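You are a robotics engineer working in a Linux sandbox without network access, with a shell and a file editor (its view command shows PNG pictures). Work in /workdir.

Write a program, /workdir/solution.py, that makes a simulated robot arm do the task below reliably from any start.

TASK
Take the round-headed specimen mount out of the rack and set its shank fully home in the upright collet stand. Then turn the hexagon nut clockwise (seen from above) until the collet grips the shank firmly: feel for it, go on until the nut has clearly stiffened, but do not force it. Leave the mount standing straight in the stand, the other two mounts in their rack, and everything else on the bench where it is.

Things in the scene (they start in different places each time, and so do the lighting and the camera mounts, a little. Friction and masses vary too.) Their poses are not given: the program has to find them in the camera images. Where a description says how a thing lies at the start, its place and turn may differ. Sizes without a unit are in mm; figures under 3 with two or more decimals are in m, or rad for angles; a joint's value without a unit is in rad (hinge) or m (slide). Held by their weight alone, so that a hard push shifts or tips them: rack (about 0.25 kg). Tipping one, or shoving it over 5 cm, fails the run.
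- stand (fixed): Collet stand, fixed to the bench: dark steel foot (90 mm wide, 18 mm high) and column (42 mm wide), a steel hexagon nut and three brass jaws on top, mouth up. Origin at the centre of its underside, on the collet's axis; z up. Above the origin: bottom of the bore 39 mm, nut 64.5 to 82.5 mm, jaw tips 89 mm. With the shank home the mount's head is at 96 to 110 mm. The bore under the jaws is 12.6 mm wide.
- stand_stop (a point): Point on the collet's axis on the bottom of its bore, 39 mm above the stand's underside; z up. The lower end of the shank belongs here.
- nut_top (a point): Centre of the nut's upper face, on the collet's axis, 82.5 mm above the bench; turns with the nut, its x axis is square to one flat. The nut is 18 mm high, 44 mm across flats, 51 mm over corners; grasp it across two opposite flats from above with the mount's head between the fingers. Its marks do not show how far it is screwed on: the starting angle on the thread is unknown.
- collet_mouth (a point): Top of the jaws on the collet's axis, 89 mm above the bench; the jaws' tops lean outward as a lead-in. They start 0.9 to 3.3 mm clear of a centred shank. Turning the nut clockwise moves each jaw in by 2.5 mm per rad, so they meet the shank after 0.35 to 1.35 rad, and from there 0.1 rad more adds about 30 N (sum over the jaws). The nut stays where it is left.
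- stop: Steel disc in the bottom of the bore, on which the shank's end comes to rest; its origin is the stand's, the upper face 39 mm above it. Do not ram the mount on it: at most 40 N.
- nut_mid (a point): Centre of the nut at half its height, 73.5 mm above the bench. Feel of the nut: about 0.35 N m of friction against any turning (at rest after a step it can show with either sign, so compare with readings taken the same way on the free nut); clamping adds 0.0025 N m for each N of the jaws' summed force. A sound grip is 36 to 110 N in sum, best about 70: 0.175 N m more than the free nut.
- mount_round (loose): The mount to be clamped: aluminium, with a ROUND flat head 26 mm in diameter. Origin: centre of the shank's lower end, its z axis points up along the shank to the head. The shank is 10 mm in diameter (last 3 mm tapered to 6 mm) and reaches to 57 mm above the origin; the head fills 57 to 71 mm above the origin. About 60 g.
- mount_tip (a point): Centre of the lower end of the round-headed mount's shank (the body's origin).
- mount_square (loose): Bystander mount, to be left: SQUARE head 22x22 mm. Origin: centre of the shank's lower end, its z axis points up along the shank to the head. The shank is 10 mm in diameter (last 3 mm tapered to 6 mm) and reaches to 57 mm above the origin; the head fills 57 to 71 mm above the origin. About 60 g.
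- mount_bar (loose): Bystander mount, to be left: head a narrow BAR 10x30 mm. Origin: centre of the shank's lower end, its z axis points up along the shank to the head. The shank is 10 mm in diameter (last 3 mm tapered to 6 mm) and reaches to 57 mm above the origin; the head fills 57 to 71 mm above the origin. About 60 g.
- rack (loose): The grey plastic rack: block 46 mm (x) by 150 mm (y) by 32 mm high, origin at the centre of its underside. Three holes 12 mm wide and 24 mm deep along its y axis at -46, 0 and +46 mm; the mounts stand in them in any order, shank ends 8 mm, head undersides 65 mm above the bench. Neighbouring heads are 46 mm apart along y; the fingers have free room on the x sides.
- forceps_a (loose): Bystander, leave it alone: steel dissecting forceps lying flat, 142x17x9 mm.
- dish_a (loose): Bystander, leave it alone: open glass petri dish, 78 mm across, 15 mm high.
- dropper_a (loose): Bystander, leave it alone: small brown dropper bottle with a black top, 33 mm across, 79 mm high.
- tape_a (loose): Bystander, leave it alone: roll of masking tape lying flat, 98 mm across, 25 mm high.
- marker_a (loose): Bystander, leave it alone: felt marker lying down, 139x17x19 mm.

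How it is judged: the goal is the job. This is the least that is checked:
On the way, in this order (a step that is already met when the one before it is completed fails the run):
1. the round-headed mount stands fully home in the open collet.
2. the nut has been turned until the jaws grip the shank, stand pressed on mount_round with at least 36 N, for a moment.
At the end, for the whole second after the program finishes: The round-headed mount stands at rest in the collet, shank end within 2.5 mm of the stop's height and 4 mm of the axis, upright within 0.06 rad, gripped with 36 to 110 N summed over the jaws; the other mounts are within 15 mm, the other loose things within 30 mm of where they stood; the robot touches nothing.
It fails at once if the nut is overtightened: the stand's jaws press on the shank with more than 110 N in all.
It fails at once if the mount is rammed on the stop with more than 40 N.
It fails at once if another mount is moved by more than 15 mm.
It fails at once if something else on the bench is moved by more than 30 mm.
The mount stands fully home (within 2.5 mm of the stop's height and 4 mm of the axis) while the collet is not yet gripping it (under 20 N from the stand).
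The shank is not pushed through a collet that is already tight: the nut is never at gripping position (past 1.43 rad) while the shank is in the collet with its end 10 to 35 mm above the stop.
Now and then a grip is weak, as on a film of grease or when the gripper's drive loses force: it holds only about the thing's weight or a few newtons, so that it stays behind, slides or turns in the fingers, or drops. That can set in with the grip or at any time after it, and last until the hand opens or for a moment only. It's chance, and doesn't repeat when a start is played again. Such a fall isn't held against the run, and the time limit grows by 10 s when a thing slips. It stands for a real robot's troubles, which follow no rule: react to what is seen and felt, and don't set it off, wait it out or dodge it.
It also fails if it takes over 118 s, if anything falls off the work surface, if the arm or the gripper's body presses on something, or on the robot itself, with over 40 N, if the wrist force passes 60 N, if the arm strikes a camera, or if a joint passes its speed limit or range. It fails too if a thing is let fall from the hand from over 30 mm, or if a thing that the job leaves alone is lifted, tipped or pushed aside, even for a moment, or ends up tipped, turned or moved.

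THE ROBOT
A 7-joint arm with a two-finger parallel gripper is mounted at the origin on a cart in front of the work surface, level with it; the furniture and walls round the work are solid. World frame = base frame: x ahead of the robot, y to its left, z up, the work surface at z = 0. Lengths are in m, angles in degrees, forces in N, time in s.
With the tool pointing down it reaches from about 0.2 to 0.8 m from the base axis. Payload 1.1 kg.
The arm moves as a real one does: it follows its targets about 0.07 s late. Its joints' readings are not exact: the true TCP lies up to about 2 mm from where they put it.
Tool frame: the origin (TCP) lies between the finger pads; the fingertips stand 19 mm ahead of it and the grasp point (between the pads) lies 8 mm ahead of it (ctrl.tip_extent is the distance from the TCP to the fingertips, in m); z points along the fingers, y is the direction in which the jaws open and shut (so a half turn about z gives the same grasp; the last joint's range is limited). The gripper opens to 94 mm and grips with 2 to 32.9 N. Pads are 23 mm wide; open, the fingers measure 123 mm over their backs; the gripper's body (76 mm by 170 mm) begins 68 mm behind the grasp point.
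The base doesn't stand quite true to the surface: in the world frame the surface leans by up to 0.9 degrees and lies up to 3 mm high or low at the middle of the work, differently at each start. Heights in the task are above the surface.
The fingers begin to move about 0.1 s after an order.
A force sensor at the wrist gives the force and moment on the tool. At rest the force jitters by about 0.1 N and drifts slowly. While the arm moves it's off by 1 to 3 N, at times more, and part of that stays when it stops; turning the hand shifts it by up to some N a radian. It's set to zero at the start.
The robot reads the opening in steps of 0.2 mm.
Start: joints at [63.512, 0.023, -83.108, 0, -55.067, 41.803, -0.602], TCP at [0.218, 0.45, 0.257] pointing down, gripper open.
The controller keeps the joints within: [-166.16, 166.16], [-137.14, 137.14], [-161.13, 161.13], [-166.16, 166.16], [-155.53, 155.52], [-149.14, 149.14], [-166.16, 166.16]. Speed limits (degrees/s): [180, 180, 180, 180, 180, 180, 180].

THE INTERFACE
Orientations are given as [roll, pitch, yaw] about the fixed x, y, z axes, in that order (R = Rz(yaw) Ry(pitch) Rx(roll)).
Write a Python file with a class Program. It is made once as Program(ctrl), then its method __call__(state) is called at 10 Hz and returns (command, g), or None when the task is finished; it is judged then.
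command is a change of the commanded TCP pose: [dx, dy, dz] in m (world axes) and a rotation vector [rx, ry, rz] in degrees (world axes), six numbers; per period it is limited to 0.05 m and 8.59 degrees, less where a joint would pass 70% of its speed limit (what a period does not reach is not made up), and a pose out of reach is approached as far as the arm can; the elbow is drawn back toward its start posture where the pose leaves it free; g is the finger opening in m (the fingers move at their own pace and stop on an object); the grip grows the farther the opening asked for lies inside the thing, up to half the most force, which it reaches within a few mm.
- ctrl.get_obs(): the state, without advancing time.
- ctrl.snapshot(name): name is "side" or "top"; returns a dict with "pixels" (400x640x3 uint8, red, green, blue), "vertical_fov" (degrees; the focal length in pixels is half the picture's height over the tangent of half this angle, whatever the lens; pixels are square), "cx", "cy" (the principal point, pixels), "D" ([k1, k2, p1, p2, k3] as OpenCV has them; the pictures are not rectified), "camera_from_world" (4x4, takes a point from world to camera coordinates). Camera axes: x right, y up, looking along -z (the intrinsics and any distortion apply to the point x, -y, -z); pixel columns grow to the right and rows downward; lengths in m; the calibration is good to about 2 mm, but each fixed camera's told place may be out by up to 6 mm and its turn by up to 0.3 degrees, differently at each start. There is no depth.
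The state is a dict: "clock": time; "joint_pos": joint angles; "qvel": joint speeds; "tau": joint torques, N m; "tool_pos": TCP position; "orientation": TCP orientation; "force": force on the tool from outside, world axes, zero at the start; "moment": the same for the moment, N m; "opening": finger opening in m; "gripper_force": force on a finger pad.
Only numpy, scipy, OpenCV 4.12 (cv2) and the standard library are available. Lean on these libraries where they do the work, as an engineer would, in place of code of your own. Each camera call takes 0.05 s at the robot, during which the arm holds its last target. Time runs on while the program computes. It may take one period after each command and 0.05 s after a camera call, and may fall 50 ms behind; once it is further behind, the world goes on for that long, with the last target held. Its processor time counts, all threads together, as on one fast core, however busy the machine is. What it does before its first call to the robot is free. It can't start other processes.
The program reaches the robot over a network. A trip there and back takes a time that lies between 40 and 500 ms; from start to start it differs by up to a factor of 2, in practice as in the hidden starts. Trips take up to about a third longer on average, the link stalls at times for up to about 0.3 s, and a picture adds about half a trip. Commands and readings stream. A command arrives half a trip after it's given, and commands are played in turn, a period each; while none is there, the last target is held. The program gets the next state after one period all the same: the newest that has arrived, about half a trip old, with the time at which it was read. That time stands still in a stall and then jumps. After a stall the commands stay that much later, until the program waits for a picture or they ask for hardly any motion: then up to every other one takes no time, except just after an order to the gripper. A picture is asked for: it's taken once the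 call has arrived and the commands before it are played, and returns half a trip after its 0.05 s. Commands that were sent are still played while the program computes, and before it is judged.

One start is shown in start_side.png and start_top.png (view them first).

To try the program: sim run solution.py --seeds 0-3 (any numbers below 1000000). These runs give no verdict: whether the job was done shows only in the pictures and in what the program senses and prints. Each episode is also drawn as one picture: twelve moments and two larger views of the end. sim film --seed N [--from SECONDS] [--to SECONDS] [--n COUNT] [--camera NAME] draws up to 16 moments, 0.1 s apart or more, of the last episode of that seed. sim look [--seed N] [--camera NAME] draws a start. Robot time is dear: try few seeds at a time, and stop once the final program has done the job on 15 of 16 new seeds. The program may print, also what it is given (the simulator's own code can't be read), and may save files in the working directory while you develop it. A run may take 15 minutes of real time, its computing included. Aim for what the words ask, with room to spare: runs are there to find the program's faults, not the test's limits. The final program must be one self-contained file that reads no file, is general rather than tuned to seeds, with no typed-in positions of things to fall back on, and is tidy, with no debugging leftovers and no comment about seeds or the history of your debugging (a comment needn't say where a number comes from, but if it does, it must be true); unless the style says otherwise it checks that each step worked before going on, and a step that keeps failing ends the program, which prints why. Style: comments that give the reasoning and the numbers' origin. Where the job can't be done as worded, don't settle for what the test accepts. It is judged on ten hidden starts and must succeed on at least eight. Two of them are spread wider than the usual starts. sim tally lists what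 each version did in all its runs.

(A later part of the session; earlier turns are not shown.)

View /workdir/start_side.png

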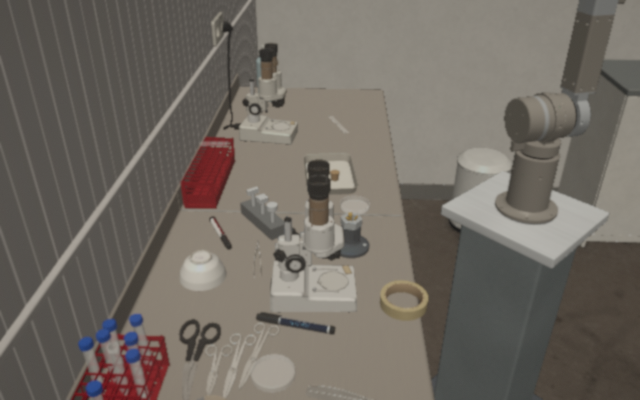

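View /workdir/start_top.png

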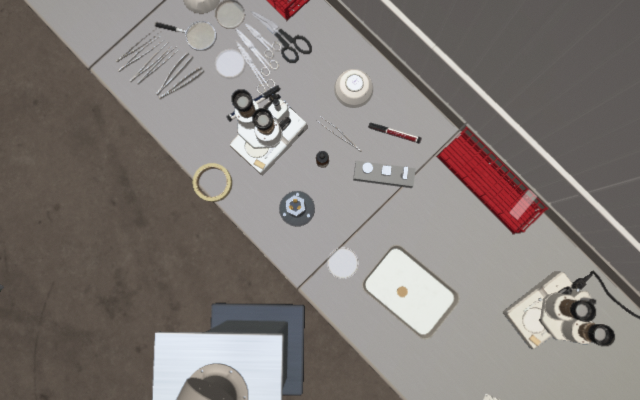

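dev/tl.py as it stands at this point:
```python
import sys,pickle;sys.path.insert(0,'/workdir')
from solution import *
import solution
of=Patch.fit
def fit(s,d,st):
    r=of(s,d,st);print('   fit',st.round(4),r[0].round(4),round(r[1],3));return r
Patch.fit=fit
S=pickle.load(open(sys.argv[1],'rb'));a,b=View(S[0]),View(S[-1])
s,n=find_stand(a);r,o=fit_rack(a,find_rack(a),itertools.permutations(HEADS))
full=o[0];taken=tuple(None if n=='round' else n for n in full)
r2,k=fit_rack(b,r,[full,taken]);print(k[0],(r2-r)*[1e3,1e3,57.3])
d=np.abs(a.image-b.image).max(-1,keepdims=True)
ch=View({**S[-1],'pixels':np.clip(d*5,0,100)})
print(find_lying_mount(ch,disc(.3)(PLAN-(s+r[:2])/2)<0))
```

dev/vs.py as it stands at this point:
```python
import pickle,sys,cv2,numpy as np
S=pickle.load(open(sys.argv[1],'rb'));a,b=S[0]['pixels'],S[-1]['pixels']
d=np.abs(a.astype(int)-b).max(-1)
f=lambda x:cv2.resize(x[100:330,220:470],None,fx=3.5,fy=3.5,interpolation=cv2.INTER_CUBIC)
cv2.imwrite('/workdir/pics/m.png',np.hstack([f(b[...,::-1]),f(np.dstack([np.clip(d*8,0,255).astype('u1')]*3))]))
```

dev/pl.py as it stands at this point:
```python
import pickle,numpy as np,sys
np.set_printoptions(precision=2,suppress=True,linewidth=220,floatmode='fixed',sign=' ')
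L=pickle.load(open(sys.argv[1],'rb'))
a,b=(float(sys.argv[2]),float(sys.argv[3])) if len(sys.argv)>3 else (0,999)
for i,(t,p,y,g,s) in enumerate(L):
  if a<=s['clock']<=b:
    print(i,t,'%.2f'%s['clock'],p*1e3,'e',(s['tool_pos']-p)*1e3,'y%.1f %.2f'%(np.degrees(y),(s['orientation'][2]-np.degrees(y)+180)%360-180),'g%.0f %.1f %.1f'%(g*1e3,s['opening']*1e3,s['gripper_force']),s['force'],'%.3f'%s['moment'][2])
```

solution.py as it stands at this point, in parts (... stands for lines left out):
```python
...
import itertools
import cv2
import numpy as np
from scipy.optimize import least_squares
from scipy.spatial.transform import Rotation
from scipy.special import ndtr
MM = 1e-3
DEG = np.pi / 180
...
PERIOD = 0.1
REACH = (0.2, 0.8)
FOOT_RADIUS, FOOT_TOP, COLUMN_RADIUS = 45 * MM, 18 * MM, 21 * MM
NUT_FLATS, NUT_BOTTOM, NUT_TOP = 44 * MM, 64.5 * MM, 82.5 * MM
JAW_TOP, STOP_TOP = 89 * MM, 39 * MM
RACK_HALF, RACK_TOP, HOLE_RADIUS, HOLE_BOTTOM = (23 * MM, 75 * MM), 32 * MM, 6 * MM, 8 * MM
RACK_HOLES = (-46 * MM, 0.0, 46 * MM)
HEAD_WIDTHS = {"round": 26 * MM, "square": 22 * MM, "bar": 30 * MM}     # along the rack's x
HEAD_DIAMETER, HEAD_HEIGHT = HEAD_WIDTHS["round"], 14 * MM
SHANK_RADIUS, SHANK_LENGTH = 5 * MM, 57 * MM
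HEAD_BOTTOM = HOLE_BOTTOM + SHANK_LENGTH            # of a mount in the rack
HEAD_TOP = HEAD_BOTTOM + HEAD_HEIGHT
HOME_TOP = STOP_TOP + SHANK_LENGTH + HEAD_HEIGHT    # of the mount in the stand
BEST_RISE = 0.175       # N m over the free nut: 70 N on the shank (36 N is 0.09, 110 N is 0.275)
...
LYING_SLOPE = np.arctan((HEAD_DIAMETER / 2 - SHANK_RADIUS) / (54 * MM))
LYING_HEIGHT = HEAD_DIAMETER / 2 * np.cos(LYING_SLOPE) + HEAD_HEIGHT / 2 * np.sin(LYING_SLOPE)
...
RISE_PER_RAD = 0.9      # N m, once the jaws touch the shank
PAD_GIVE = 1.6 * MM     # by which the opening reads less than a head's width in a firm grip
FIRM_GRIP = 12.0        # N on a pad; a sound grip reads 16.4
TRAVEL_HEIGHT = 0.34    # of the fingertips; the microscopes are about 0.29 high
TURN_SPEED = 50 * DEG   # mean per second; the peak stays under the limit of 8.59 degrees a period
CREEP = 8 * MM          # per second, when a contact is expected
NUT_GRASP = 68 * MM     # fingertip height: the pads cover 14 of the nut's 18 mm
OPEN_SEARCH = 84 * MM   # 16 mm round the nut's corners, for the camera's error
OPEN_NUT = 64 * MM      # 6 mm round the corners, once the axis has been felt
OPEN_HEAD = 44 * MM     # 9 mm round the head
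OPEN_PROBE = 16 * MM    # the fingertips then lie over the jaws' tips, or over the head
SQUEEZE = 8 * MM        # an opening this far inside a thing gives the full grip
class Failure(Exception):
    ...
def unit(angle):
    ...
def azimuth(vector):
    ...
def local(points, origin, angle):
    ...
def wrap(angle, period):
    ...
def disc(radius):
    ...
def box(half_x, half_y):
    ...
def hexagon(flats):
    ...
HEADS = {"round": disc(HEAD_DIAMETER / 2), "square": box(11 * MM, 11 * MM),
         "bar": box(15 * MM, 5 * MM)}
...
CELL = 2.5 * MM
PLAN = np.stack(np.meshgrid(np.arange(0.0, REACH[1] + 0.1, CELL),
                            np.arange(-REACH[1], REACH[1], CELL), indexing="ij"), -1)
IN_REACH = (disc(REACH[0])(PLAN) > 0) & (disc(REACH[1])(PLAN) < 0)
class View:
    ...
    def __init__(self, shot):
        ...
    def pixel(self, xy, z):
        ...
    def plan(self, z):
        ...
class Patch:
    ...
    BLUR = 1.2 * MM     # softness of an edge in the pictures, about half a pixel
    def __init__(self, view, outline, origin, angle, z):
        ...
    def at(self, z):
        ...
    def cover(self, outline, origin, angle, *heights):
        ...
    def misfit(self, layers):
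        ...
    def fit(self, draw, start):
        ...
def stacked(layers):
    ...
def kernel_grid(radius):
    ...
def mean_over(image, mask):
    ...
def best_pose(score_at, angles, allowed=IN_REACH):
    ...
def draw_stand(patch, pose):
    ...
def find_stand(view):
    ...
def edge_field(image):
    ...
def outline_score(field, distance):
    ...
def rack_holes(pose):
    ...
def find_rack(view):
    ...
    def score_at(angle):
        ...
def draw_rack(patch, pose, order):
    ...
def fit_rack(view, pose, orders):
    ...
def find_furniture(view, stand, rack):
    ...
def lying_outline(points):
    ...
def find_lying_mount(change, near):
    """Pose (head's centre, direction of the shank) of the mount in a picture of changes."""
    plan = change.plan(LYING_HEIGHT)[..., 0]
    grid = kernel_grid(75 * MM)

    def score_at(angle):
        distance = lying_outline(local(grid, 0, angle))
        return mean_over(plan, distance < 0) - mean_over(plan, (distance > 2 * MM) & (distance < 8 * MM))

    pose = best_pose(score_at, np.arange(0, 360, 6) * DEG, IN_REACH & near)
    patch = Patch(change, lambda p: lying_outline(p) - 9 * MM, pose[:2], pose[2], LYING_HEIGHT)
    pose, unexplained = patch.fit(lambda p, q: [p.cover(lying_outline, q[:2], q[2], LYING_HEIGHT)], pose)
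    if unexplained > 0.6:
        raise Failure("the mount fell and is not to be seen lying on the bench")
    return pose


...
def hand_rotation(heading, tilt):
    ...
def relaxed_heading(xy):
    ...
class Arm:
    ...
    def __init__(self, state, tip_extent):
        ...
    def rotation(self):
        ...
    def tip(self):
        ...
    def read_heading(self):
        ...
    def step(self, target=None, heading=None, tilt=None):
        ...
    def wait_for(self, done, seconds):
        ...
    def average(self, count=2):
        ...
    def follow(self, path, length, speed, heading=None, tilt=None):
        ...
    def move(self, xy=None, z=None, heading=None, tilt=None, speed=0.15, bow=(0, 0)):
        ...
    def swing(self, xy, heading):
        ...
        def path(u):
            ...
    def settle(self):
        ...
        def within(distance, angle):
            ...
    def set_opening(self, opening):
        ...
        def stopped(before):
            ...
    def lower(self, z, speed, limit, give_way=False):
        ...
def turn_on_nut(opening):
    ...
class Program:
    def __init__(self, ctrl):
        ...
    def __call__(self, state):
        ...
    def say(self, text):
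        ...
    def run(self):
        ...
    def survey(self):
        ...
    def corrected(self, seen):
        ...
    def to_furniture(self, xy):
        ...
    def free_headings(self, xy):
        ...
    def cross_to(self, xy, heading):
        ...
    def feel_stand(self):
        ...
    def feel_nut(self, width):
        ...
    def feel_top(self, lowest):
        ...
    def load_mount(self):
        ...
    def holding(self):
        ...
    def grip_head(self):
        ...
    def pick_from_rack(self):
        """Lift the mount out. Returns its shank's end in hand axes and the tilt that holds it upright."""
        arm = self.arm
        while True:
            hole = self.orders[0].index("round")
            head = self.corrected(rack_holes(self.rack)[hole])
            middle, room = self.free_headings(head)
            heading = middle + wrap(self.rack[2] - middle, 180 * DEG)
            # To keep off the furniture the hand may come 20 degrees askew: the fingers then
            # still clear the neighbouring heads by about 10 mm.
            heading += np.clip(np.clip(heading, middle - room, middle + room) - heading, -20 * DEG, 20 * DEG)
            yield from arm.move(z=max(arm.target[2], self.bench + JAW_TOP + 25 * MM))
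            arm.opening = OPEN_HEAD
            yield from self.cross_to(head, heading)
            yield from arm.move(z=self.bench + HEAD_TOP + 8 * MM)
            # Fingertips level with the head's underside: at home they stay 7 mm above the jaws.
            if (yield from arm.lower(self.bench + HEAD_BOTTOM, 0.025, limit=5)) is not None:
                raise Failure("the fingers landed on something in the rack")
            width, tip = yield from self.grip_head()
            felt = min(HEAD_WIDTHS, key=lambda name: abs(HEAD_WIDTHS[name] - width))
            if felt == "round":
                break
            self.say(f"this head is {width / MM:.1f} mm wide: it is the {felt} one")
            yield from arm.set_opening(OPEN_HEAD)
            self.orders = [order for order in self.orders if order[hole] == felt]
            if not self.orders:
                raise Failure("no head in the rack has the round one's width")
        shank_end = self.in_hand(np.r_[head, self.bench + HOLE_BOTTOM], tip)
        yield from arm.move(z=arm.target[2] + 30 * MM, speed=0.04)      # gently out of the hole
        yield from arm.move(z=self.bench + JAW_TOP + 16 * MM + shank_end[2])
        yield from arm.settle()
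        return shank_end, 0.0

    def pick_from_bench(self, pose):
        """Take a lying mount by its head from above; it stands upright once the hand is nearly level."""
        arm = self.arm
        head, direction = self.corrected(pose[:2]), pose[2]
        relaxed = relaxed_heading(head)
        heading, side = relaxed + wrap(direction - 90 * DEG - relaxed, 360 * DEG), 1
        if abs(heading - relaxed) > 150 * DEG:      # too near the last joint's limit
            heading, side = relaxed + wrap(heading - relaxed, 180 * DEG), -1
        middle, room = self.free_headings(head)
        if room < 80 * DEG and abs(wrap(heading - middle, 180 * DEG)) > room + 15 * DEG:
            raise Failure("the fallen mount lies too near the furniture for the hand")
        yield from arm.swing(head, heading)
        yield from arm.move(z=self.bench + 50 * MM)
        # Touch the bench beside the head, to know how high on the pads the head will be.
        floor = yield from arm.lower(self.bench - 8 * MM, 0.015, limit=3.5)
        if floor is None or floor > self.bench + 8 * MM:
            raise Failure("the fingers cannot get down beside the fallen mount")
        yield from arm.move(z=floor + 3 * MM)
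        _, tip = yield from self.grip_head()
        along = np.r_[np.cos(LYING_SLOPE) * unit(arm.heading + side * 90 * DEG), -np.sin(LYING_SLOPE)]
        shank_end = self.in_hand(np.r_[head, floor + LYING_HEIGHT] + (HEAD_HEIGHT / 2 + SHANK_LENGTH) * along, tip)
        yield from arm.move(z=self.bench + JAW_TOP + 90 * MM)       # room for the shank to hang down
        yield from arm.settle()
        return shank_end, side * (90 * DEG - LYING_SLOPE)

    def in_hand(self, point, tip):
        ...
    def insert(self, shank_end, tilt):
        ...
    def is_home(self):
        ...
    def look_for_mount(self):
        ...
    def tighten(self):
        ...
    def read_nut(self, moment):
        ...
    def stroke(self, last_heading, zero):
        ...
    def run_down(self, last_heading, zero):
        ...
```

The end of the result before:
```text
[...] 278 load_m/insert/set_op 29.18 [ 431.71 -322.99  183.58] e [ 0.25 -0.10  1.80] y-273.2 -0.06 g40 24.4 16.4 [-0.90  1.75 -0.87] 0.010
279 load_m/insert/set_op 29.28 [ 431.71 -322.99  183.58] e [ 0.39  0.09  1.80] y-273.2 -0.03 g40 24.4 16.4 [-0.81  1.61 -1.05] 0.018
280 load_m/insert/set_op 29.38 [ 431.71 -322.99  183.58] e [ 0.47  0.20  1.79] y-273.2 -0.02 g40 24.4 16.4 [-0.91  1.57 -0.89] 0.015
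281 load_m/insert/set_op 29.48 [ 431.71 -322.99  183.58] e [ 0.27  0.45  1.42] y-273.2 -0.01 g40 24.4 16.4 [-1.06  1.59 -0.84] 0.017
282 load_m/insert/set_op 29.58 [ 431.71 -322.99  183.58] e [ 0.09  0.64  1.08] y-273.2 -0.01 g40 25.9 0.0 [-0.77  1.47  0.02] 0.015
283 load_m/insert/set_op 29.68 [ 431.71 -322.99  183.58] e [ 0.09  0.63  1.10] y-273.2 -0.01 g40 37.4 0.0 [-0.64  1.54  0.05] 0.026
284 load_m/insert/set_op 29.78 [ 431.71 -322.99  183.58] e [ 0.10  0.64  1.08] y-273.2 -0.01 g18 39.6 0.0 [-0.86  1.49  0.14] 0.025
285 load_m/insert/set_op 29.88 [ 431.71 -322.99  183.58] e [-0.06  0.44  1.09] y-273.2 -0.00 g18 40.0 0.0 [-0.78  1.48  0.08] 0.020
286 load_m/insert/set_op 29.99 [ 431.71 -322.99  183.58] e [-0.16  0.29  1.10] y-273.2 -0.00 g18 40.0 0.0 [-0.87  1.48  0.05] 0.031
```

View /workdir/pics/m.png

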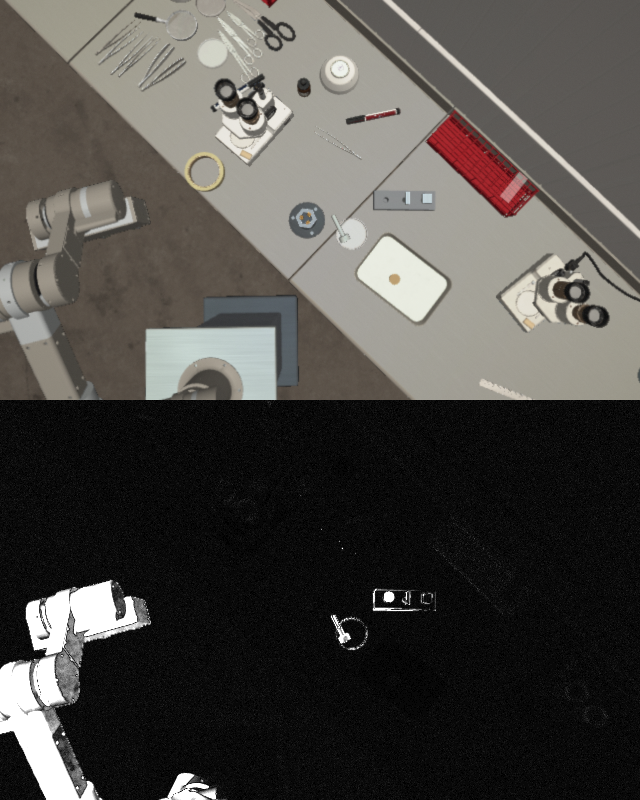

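```bash
cd /workdir; python3 - <<'E'
s=open('solution.py').read()
s=s.replace("change.plan(LYING_HEIGHT)[..., 0]","change.plan(LYING_HEIGHT)")
s=s.replace("""            # Fingertips level with the head's underside: at home they stay 7 mm above the jaws.
            if (yield from arm.lower(self.bench + HEAD_BOTTOM, 0.025, limit=5)) is not None:
                raise Failure("the fingers landed on something in the rack")
""","""            # The hand swerves about 3 mm as its joints reverse, enough to drag the rack. So it
            # goes too deep and reverses before gripping.
            if (yield from arm.lower(self.bench + HEAD_BOTTOM - 9 * MM, 0.025, limit=5)) is not None:
                raise Failure("the fingers landed on something in the rack")
            # Fingertips level with the head's underside: at home they stay 7 mm above the jaws.
            yield from arm.move(z=self.bench + HEAD_BOTTOM, speed=0.02)
""")
open('solution.py','w').write(s)
E
python3 dev/tl.py data/shots_222871139.pkl | tail -2;cat solution.py dev/tail.py dev/drop.py > dev/t.py; sim run dev/t.py --seeds 15
```

```text
   fit [ 0.3575 -0.325   0.4189] [ 0.3586 -0.3258  0.4591] 0.38
[ 0.35862426 -0.32584662  0.45907599]
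seed 15: ran (45.86 s, 1.78 s of it while the program computed)
  peaks (forces smoothed over 0.04 s; joint_speed as a share of its limit): {'wrist_N': 26.34, 'joint_speed': 0.42}
  printed:
    /workdir/data/run_223064223.pkl
      0.0 s  stand at [ 0.465 -0.228], rack at [ 0.509 -0.471] with heads square, bar, round
     19.2 s  stand felt [ 0.9 -2.4] mm from where it was seen, bench at -1.0 mm
     34.3 s  the mount is not home; it is seen in or on the bench
     43.1 s  giving up: the fingers cannot get down beside the fallen mount
seed 15 drawn, picture: /workdir/pics/film_32_15.png
1 run
```

```bash
cd /workdir; python3 dev/vs.py data/shots_223064223.pkl; python3 dev/tl.py data/shots_223064223.pkl | tail -5;python3 dev/pl.py data/run_223064223.pkl 23.5 27 | cut -c1-170; python3 dev/pl.py data/run_223064223.pkl 39 45 | cut -c1-170
```

View /workdir/pics/m.png

View /workdir/pics/film_32_15.png

```text
   fit [ 0.5087 -0.4712 -0.0903] [ 0.5087 -0.4711 -0.0897] 0.108
   fit [ 0.5087 -0.4712 -0.0903] [ 0.5087 -0.4712 -0.0901] 0.084
('square', 'bar', None) [0.01045609 0.01969188 0.00743529]
   fit [ 0.43  -0.29   5.969] [ 0.4297 -0.2901  5.9437] 0.192
[ 0.42974799 -0.29014408  5.94368486]
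223 load_m/pick_f/lower 23.52 [ 513.72 -427.78   74.99] e [  0.19   0.39  10.00] y-275.2 -0.00 g44 44.0 0.0 [-0.39 -0.42  0.16] 0.026
224 load_m/pick_f/lower 23.62 [ 513.72 -427.78   74.02] e [ 0.34  0.30  9.15] y-275.2 0.00 g44 44.0 0.0 [-0.47 -1.05  0.80] 0.020
225 load_m/pick_f/lower 23.73 [ 513.72 -427.78   74.02] e [ 0.24  0.36  6.26] y-275.2 -0.00 g44 44.0 0.0 [-0.03 -1.13  0.95] 0.012
226 load_m/pick_f/lower 23.82 [ 513.72 -427.78   74.02] e [ 0.17  0.42  3.67] y-275.2 -0.00 g44 44.0 0.0 [-0.45 -0.69  0.39] 0.010
227 load_m/pick_f/lower 23.93 [ 513.72 -427.78   74.02] e [ 0.13  0.46  1.78] y-275.2 0.00 g44 44.0 0.0 [-0.09 -0.62  0.17] 0.013
228 load_m/pick_f/move 24.02 [ 513.72 -427.78   74.88] e [ 0.17  0.44 -0.06] y-275.2 0.00 g44 44.0 0.0 [-0.42 -0.72  0.34] 0.016
229 load_m/pick_f/move 24.12 [ 513.72 -427.78   77.13] e [ 0.18  0.41 -2.45] y-275.2 -0.00 g44 44.0 0.0 [-0.24 -0.70  0.20] 0.011
230 load_m/pick_f/move 24.23 [ 513.72 -427.78   79.91] e [ 0.20  0.40 -5.24] y-275.2 0.00 g44 44.0 0.0 [-0.37 -0.66  0.28] 0.032
231 load_m/pick_f/move 24.32 [ 513.72 -427.78   82.16] e [ 0.22  0.38 -7.48] y-275.2 -0.00 g44 44.0 0.0 [-0.32 -0.68  0.34] 0.008
232 load_m/pick_f/move 24.43 [ 513.72 -427.78   83.02] e [ 0.23  0.39 -8.34] y-275.2 0.00 g44 44.0 0.0 [-0.50 -0.47  0.24] 0.017
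233 load_m/pick_f/grip_h 24.52 [ 513.72 -427.78   83.02] e [ 0.23  0.39 -8.34] y-275.2 0.00 g44 44.0 0.0 [-0.27 -0.54  0.11] 0.026
234 load_m/pick_f/grip_h 24.62 [ 513.72 -427.78   83.02] e [-0.67  1.15 -8.35] y-275.2 0.00 g44 44.0 0.0 [ 0.15 -0.78  0.02] 0.023
235 load_m/pick_f/grip_h 24.73 [ 513.72 -427.78   83.02] e [-1.96  2.23 -7.94] y-275.2 -0.00 g44 44.0 0.0 [-0.22 -0.18 -0.24] 0.001
236 load_m/pick_f/grip_h 24.82 [ 513.72 -427.78   83.02] e [-1.17  1.59 -4.71] y-275.2 0.00 g44 44.0 0.0 [-0.30 -0.94 -0.44] 0.024
237 load_m/pick_f/grip_h 24.92 [ 513.72 -427.78   83.02] e [-0.36  0.88 -2.04] y-275.2 -0.00 g44 44.0 0.0 [ 0.28 -1.14  0.42] 0.013
238 load_m/pick_f/grip_h 25.02 [ 513.72 -427.78   83.02] e [-0.06  0.61 -0.63] y-275.2 -0.00 g44 44.0 0.0 [ 0.29 -0.71  0.32] 0.017
239 load_m/pick_f/grip_h 25.12 [ 513.72 -427.78   83.02] e [ 0.08  0.53  0.06] y-275.2 0.00 g44 44.0 0.0 [-0.00 -0.68  0.17] 0.013
240 load_m/pick_f/grip_h 25.23 [ 513.72 -427.78   83.02] e [ 0.14  0.45  0.41] y-275.2 0.00 g18 44.0 0.0 [ 0.19 -0.41  0.28] 0.007
241 load_m/pick_f/grip_h 25.32 [ 513.72 -427.78   83.02] e [ 0.18  0.41  0.60] y-275.2 -0.00 g18 44.0 0.0 [-0.03 -0.38  0.16] -0.003
242 load_m/pick_f/grip_h 25.42 [ 513.72 -427.78   83.02] e [ 0.20  0.39  0.72] y-275.2 -0.00 g18 44.0 0.0 [-0.06 -0.47  0.31] 0.005
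243 load_m/pick_f/grip_h 25.52 [ 513.72 -427.78   83.02] e [ 0.20  0.39  0.77] y-275.2 -0.00 g18 44.0 0.0 [-0.01 -0.55  0.13] 0.005
244 load_m/pick_f/grip_h 25.62 [ 513.72 -427.78   83.02] e [ 0.21  0.40  0.80] y-275.2 0.00 g18 39.6 0.0 [-0.04 -0.51  0.19] 0.000
245 load_m/pick_f/grip_h 25.73 [ 513.72 -427.78   83.02] e [ 0.18  0.41  0.81] y-275.2 -0.00 g18 24.4 16.5 [-0.30 -0.56 -0.10] 0.009
246 load_m/pick_f/grip_h 25.82 [ 513.72 -427.78   83.02] e [ 0.21  0.39  0.83] y-275.2 0.00 g18 24.4 16.4 [-0.10 -0.54  0.00] 0.004
247 load_m/pick_f/grip_h 25.93 [ 513.72 -427.78   83.02] e [ 0.21  0.39  0.83] y-275.2 -0.00 g18 24.4 16.4 [-0.21 -0.58  0.16] 0.019
248 load_m/pick_f/move 25.96 [ 513.72 -427.78   84.16] e [ 0.21  0.40 -0.32] y-275.2 -0.00 g18 24.4 16.4 [-0.16 -0.42  0.03] 0.010
249 load_m/pick_f/move 26.12 [ 513.72 -427.78   87.42] e [ 0.21  0.41 -3.57] y-275.2 -0.00 g18 24.4 16.4 [-0.09 -0.45  0.02] 0.005
250 load_m/pick_f/move 26.23 [ 513.72 -427.78   92.28] e [ 0.20  0.39 -8.44] y-275.2 -0.00 g18 24.4 16.4 [-0.19 -0.49  0.13] 0.001
251 load_m/pick_f/move 26.32 [ 513.72 -427.78   98.02] e [  0.16   0.46 -14.19] y-275.2 0.00 g18 24.4 16.5 [ 0.16 -0.63  0.18] 0.011
252 load_m/pick_f/move 26.42 [ 513.72 -427.78  103.76] e [  0.04   0.57 -19.65] y-275.2 0.00 g18 24.4 16.4 [ 0.01 -0.90 -1.04] 0.006
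253 load_m/pick_f/move 26.52 [ 513.72 -427.78  108.63] e [ -0.14   0.71 -21.51] y-275.2 -0.00 g18 24.4 16.4 [-0.22 -0.86 -0.81] 0.010
254 load_m/pick_f/move 26.62 [ 513.72 -427.78  111.88] e [  0.12   0.49 -19.56] y-275.2 -0.00 g18 24.4 16.4 [ 0.11 -0.68 -0.71] 0.007
255 load_m/pick_f/move 26.72 [ 513.72 -427.78  113.02] e [  0.25   0.35 -15.17] y-275.2 0.00 g18 24.4 16.4 [-0.23 -0.52 -1.15] 0.001
256 load_m/pick_f/move 26.82 [ 513.72 -427.78  116.38] e [  0.35   0.27 -12.08] y-275.2 0.00 g18 24.4 16.4 [ 0.59 -0.06 -0.50] -0.004
257 load_m/pick_f/move 26.93 [ 513.72 -427.78  125.79] e [  0.40   0.23 -16.42] y-275.2 0.00 g18 24.4 16.4 [-0.46 -0.21 -0.26] 0.012
367 load_m/pick_f/move 39.07 [ 430.64 -292.56   83.88] e [ 0.55 -0.39 58.21] y-199.5 -0.05 g44 44.0 0.0 [ 0.28 -0.75  0.92] 0.016
368 load_m/pick_f/move 39.16 [ 430.64 -292.56   75.14] e [ 0.35 -0.26 48.78] y-199.5 -0.05 g44 44.0 0.0 [-0.51  0.89  1.08] 0.003
369 load_m/pick_f/move 39.26 [ 430.64 -292.56   69.81] e [ 0.04 -0.05 36.59] y-199.5 -0.05 g44 44.0 0.0 [ 0.32 -0.23 -0.44] 0.025
370 load_m/pick_f/move 39.36 [ 430.64 -292.56   68.02] e [-0.12  0.08 24.02] y-199.5 -0.05 g44 44.0 0.0 [-1.33 -0.24 -0.84] 0.007
371 load_m/pick_f/lower 39.46 [ 430.64 -292.56   68.02] e [-0.19  0.11 13.05] y-199.5 -0.05 g44 44.0 0.0 [-0.22 -0.69 -0.34] 0.009
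372 load_m/pick_f/lower 39.56 [ 430.64 -292.56   68.02] e [-0.22  0.12  5.53] y-199.5 -0.05 g44 44.0 0.0 [ 0.28 -0.68  0.09] 0.010
373 load_m/pick_f/lower 39.66 [ 430.64 -292.56   68.02] e [-0.21  0.12  1.58] y-199.5 -0.05 g44 44.0 0.0 [ 0.05 -0.84 -0.16] 0.016
374 load_m/pick_f/lower 39.74 [ 430.64 -292.56   68.02] e [-0.05  0.04  0.75] y-199.5 -0.05 g44 44.0 0.0 [-0.16 -0.46  0.32] 0.011
375 load_m/pick_f/lower 39.86 [ 430.64 -292.56   68.02] e [ 0.03 -0.03  0.79] y-199.5 -0.05 g44 44.0 0.0 [-0.13 -0.52  0.52] 0.017
376 load_m/pick_f/lower 39.96 [ 430.64 -292.56   68.02] e [ 0.03 -0.03  0.78] y-199.5 -0.05 g44 44.0 0.0 [-0.13 -0.56  0.41] 0.012
377 load_m/pick_f/lower 40.06 [ 430.64 -292.56   66.52] e [ 0.01 -0.03  2.26] y-199.5 -0.05 g44 44.0 0.0 [-0.03 -0.55  0.38] 0.018
378 load_m/pick_f/lower 40.16 [ 430.64 -292.56   65.02] e [ 0.03 -0.03  3.78] y-199.5 -0.05 g44 44.0 0.0 [ 0.05 -0.62  0.55] 0.020
379 load_m/pick_f/lower 40.26 [ 430.64 -292.56   63.52] e [ 0.01 -0.05  5.28] y-199.5 -0.05 g44 44.0 0.0 [-0.00 -0.47  0.42] 0.011
380 load_m/pick_f/lower 40.36 [ 430.64 -292.56   62.79] e [ 0.05 -0.05  6.00] y-199.5 -0.05 g44 44.0 0.0 [-0.21 -0.41  0.36] 0.019
381 load_m/pick_f/lower 40.46 [ 430.64 -292.56   61.69] e [ 0.44 -0.32  6.00] y-199.5 -0.05 g44 44.0 0.0 [-0.17 -0.21  0.54] 0.022
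382 load_m/pick_f/lower 40.56 [ 430.64 -292.56   60.19] e [ 0.04 -0.05  5.40] y-199.5 -0.05 g44 44.0 0.0 [ 0.04 -0.82  0.51] 0.020
383 load_m/pick_f/lower 40.65 [ 430.64 -292.56   58.69] e [-0.12  0.06  5.40] y-199.5 -0.05 g44 44.0 0.0 [-0.47 -0.49  0.30] 0.019
384 load_m/pick_f/lower 40.75 [ 430.64 -292.56   57.24] e [-0.05  0.03  6.00] y-199.5 -0.05 g44 44.0 0.0 [-0.06 -0.40  0.42] 0.010
385 load_m/pick_f/lower 40.86 [ 430.64 -292.56   56.06] e [ 0.04 -0.07  6.00] y-199.5 -0.05 g44 44.0 0.0 [ 0.20 -0.57  1.13] 0.027
386 load_m/pick_f/lower 40.96 [ 430.64 -292.56   54.56] e [ 0.01 -0.03  5.94] y-199.5 -0.05 g44 44.0 0.0 [ 0.71 -0.50  0.41] 0.021
387 load_m/pick_f/lower 41.06 [ 430.64 -292.56   53.06] e [-0.05  0.01  5.87] y-199.5 -0.05 g44 44.0 0.0 [ 0.18 -0.92 -0.09] 0.014
388 load_m/pick_f/lower 41.16 [ 430.64 -292.56   51.56] e [-0.08  0.04  5.97] y-199.5 -0.05 g44 44.0 0.0 [ 0.25 -0.45  0.15] 0.026
389 load_m/pick_f/lower 41.25 [ 430.64 -292.56   50.42] e [-0.04  0.01  6.00] y-199.5 -0.05 g44 44.0 0.0 [ 0.49 -0.29  0.33] 0.025
390 load_m/pick_f/lower 41.36 [ 430.64 -292.56   48.92] e [-0.01 -0.02  5.92] y-199.5 -0.05 g44 44.0 0.0 [ 0.56 -0.18  0.74] 0.010
391 load_m/pick_f/lower 41.45 [ 430.64 -292.56   47.42] e [-0.04  0.01  6.00] y-199.5 -0.05 g44 44.0 0.0 [ 0.19 -0.32  0.36] 0.000
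392 load_m/pick_f/lower 41.55 [ 430.64 -292.56   45.98] e [-0.07  0.03  6.00] y-199.5 -0.05 g44 44.0 0.0 [ 0.08 -0.00  0.50] 0.014
393 load_m/pick_f/lower 41.65 [ 430.64 -292.56   44.77] e [-0.03  0.01  6.00] y-199.5 -0.05 g44 44.0 0.0 [ 0.16 -0.41  0.31] 0.005
394 load_m/pick_f/lower 41.75 [ 430.64 -292.56   43.32] e [-0.01 -0.02  6.00] y-199.5 -0.05 g44 44.0 0.0 [ 0.17 -0.38  0.69] -0.001
395 load_m/pick_f/lower 41.86 [ 430.64 -292.56   41.82] e [ 0.31  0.49  5.87] y-199.5 0.02 g44 44.0 0.0 [ 0.22 -0.72  0.78] 0.015
396 load_m/pick_f/lower 41.95 [ 430.64 -292.56   40.38] e [ 0.37  0.67  6.00] y-199.5 0.04 g44 44.0 0.0 [ 0.01 -0.59  0.45] 0.011
397 load_m/pick_f/lower 42.06 [ 430.64 -292.56   39.04] e [ 0.41  0.64  6.00] y-199.5 0.04 g44 44.0 0.0 [-0.19  0.21  0.27] 0.018
398 load_m/pick_f/lower 42.16 [ 430.64 -292.56   37.59] e [ 0.43  0.62  6.00] y-199.5 0.04 g44 44.0 0.0 [ 0.15 -0.13  0.27] 0.011
399 load_m/pick_f/lower 42.26 [ 430.64 -292.56   36.09] e [ 0.39  0.65  5.97] y-199.5 0.04 g44 44.0 0.0 [-0.22 -0.76  0.22] 0.013
400 load_m/pick_f/lower 42.36 [ 430.64 -292.56   34.65] e [ 0.38  0.65  6.00] y-199.5 0.04 g44 44.0 0.0 [ 0.01 -0.47  0.30] 0.006
401 load_m/pick_f/lower 42.46 [ 430.64 -292.56   33.29] e [ 0.40  0.65  6.00] y-199.5 0.04 g44 44.0 0.0 [-0.11 -0.52  0.69] 0.007
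402 load_m/pick_f/lower 42.56 [ 430.64 -292.56   31.84] e [ 0.41  0.63  6.00] y-199.5 0.04 g44 44.0 0.0 [-0.33 -0.15  0.40] 0.001
403 load_m/pick_f/lower 42.65 [ 430.64 -292.56   30.47] e [ 0.42  0.65  6.00] y-199.5 0.04 g44 44.0 0.0 [-0.34 -0.06  0.62] -0.003
404 load_m/pick_f/lower 42.73 [ 430.64 -292.56   29.26] e [ 0.39  0.66  6.00] y-199.5 0.04 g44 44.0 0.0 [-0.48 -0.10  0.50] -0.006
405 load_m/pick_f/lower 42.86 [ 430.64 -292.56   27.76] e [ 0.40  0.65  5.79] y-199.5 0.04 g44 44.0 0.0 [ 0.25 -0.44  0.11] 0.007
406 load_m/pick_f/lower 42.94 [ 430.64 -292.56   26.38] e [ 0.43  0.64  6.00] y-199.5 0.04 g44 44.0 0.6 [ 0.34 -0.05  1.44] 0.011
407 load_m/pick_f/lower 43.05 [ 430.64 -292.56   33.05] e [ 0.49  0.64 -1.00] y-199.5 0.04 g44 44.0 4.6 [-1.57  1.39 10.63] 0.078
408 move/follow/step 43.14 [ 430.64 -292.56   36.62] e [ 0.52  0.64 -4.71] y-199.5 0.05 g44 44.0 7.3 [-2.83  2.33 16.16] 0.143
409 move/follow/step 43.26 [ 430.64 -292.56   46.98] e [  0.56   0.63 -15.24] y-199.5 0.09 g44 44.0 11.3 [-4.70  3.48 24.89] 0.214
410 move/follow/step 43.36 [ 430.64 -292.56   63.13] e [  0.58   0.63 -31.40] y-199.5 0.10 g44 44.0 12.1 [-4.90  3.58 26.33] 0.239
411 move/follow/step 43.46 [ 430.64 -292.56   83.47] e [  0.51   0.61 -51.37] y-199.5 0.08 g44 44.0 3.9 [-1.41  1.03  9.37] 0.078
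412 move/follow/step 43.56 [ 430.64 -292.56  106.02] e [ -1.29   1.82 -72.37] y-199.5 0.08 g44 44.0 0.0 [-0.03 -1.94 -0.42] 0.012
413 move/follow/step 43.65 [ 430.64 -292.56  128.57] e [ -4.25   3.87 -85.66] y-199.5 0.08 g44 44.0 0.0 [-1.32 -0.15 -1.57] -0.003
414 move/follow/step 43.76 [ 430.64 -292.56  148.92] e [ -1.91   2.25 -83.00] y-199.5 0.08 g44 44.0 0.0 [-0.24  0.96  0.55] 0.023
415 move/follow/step 43.86 [ 430.64 -292.56  165.06] e [ -0.09   1.00 -74.26] y-199.5 0.08 g44 44.0 0.0 [-1.16  0.30  0.43] 0.012
416 move/follow/step 43.96 [ 430.64 -292.56  175.43] e [  0.60   0.52 -60.11] y-199.5 0.08 g44 44.0 0.0 [ 0.58 -0.35 -0.31] 0.002
417 move/follow/step 44.04 [ 430.64 -292.56  179.00] e [  0.82   0.33 -44.60] y-199.5 0.08 g44 44.0 0.0 [ 0.05 -1.12 -0.65] 0.015
418 wait_f/step 44.15 [ 430.64 -292.56  179.00] e [  0.95   0.27 -23.37] y-199.5 0.06 g44 44.0 0.0 [ 0.70  0.68  0.79] 0.002
419 wait_f/step 44.26 [ 430.64 -292.56  179.00] e [ 1.00  0.23 -7.96] y-199.5 0.05 g44 44.0 0.0 [ 1.05 -1.06  0.84] 0.013
420  44.35 [ 430.64 -292.56  179.00] e [ 1.00  0.24 -0.67] y-199.5 0.04 g44 44.0 0.0 [ 0.21  0.39  1.04] 0.015
```

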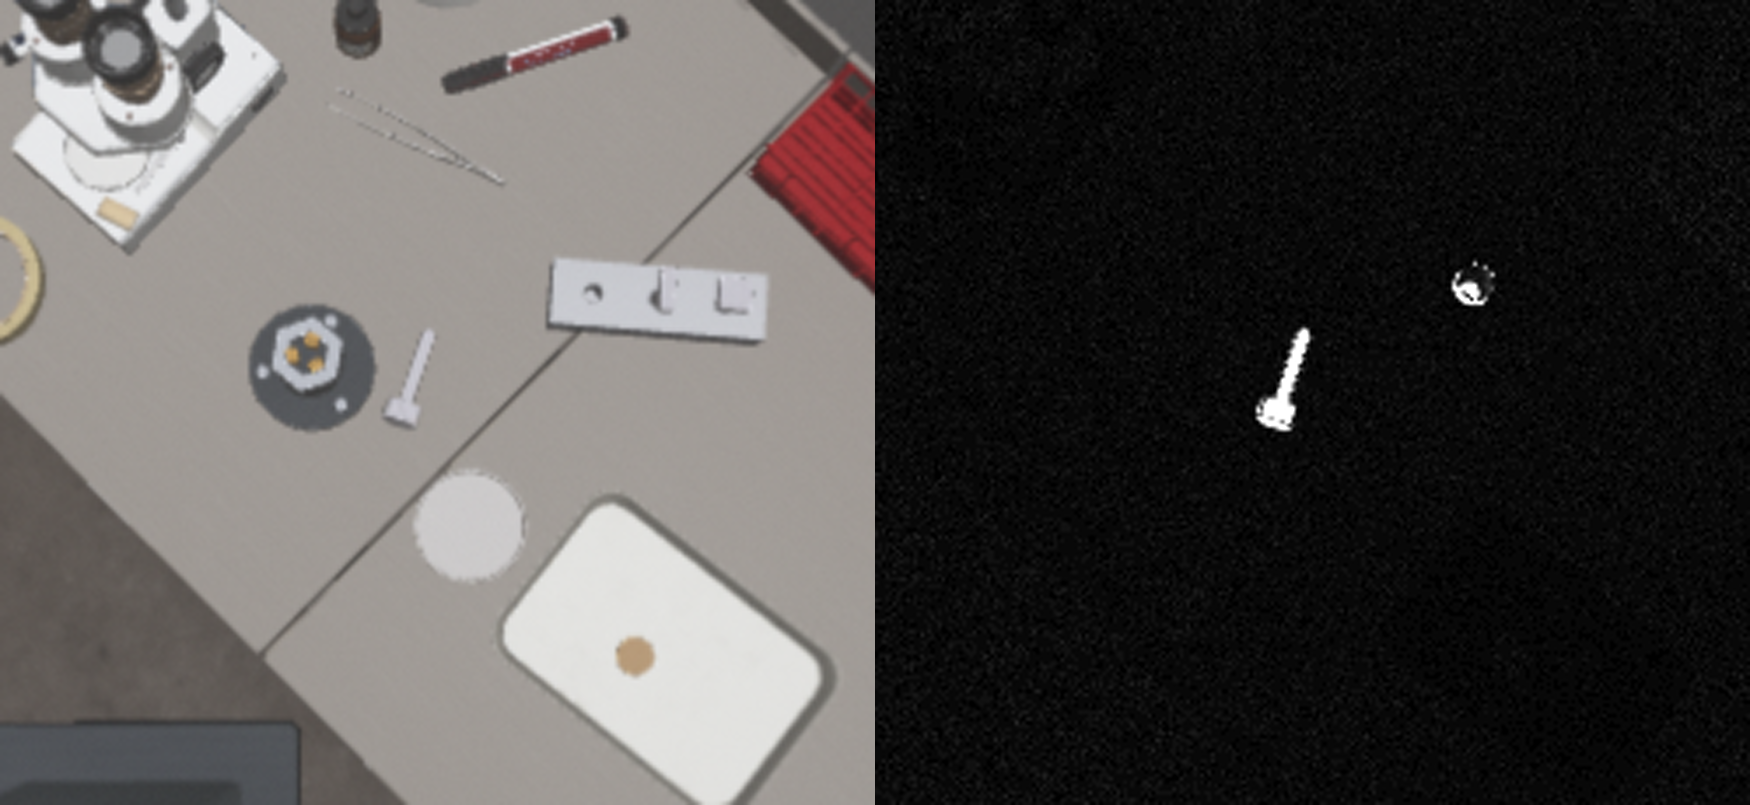

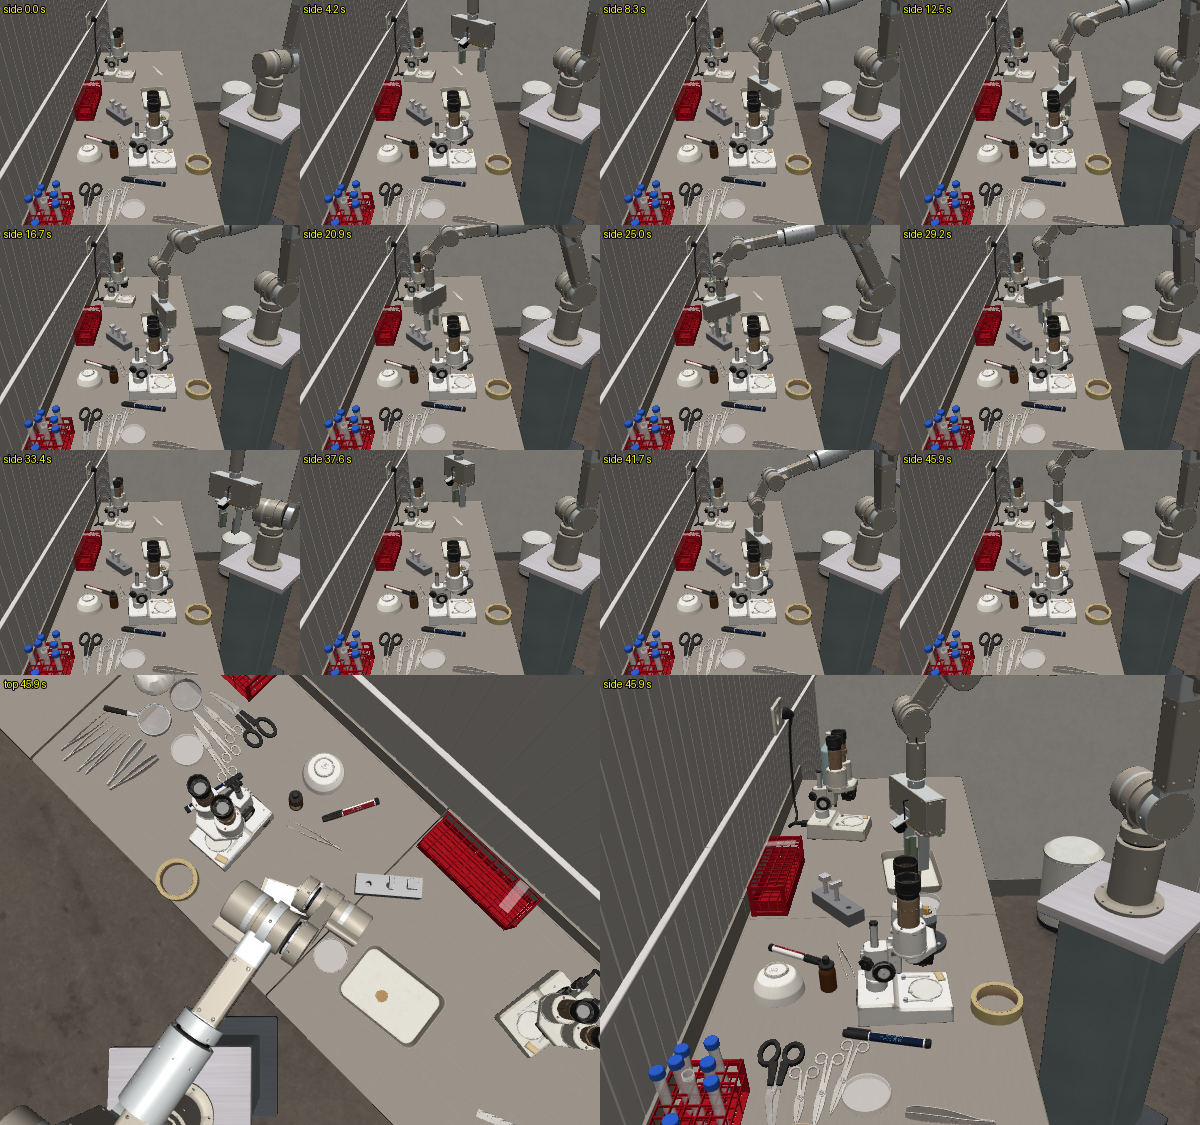

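```bash
cd /workdir; python3 - <<'E'
s=open('solution.py').read()
a=s.index("        yield from arm.move(z=self.bench + 50 * MM)\n        # Touch the bench"); b=s.index("        _, tip = yield from self.grip_head()\n        along")
s=s[:a]+'''        yield from arm.move(z=self.bench + JAW_TOP + 6 * MM)
        # Touching the bench tells how high on the pads the head will be. Near the stand the
        # hand's body touches first; that will do if the fingertips are down to the head's middle.
        touch = yield from arm.lower(self.bench - 8 * MM, 0.0125, limit=3)
        if touch is None or touch > self.bench + LYING_HEIGHT + 2 * MM:
            raise Failure("the fingers cannot get down beside the fallen mount")
        floor = touch if touch < self.bench + 4 * MM else self.bench
'''+s[b:]
open('solution.py','w').write(s)
E
cat solution.py dev/tail.py dev/drop.py > dev/t.py; sim run dev/t.py --seeds 15
```

```text
seed 15: ran (87.67 s, 1.94 s of it while the program computed)
  peaks (forces smoothed over 0.04 s; joint_speed as a share of its limit): {'wrist_N': 17.34, 'joint_speed': 0.46}
  printed:
    /workdir/data/run_223274260.pkl
      0.0 s  stand at [ 0.465 -0.228], rack at [ 0.509 -0.471] with heads square, bar, round
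     19.2 s  stand felt [ 0.9 -2.4] mm from where it was seen, bench at -1.0 mm
     34.3 s  the mount is not home; it is seen in or on the bench
          WEAK 47.7-48.0 F=7.7 open=44.0
     75.0 s  head's top felt -0.8 mm from its height at home
     84.5 s  nut turned 0.67 rad, moment 0.170 N m over the free nut's 0.339: about 68 N
     85.1 s  done
seed 15 drawn, picture: /workdir/pics/film_33_15.png
1 run
```

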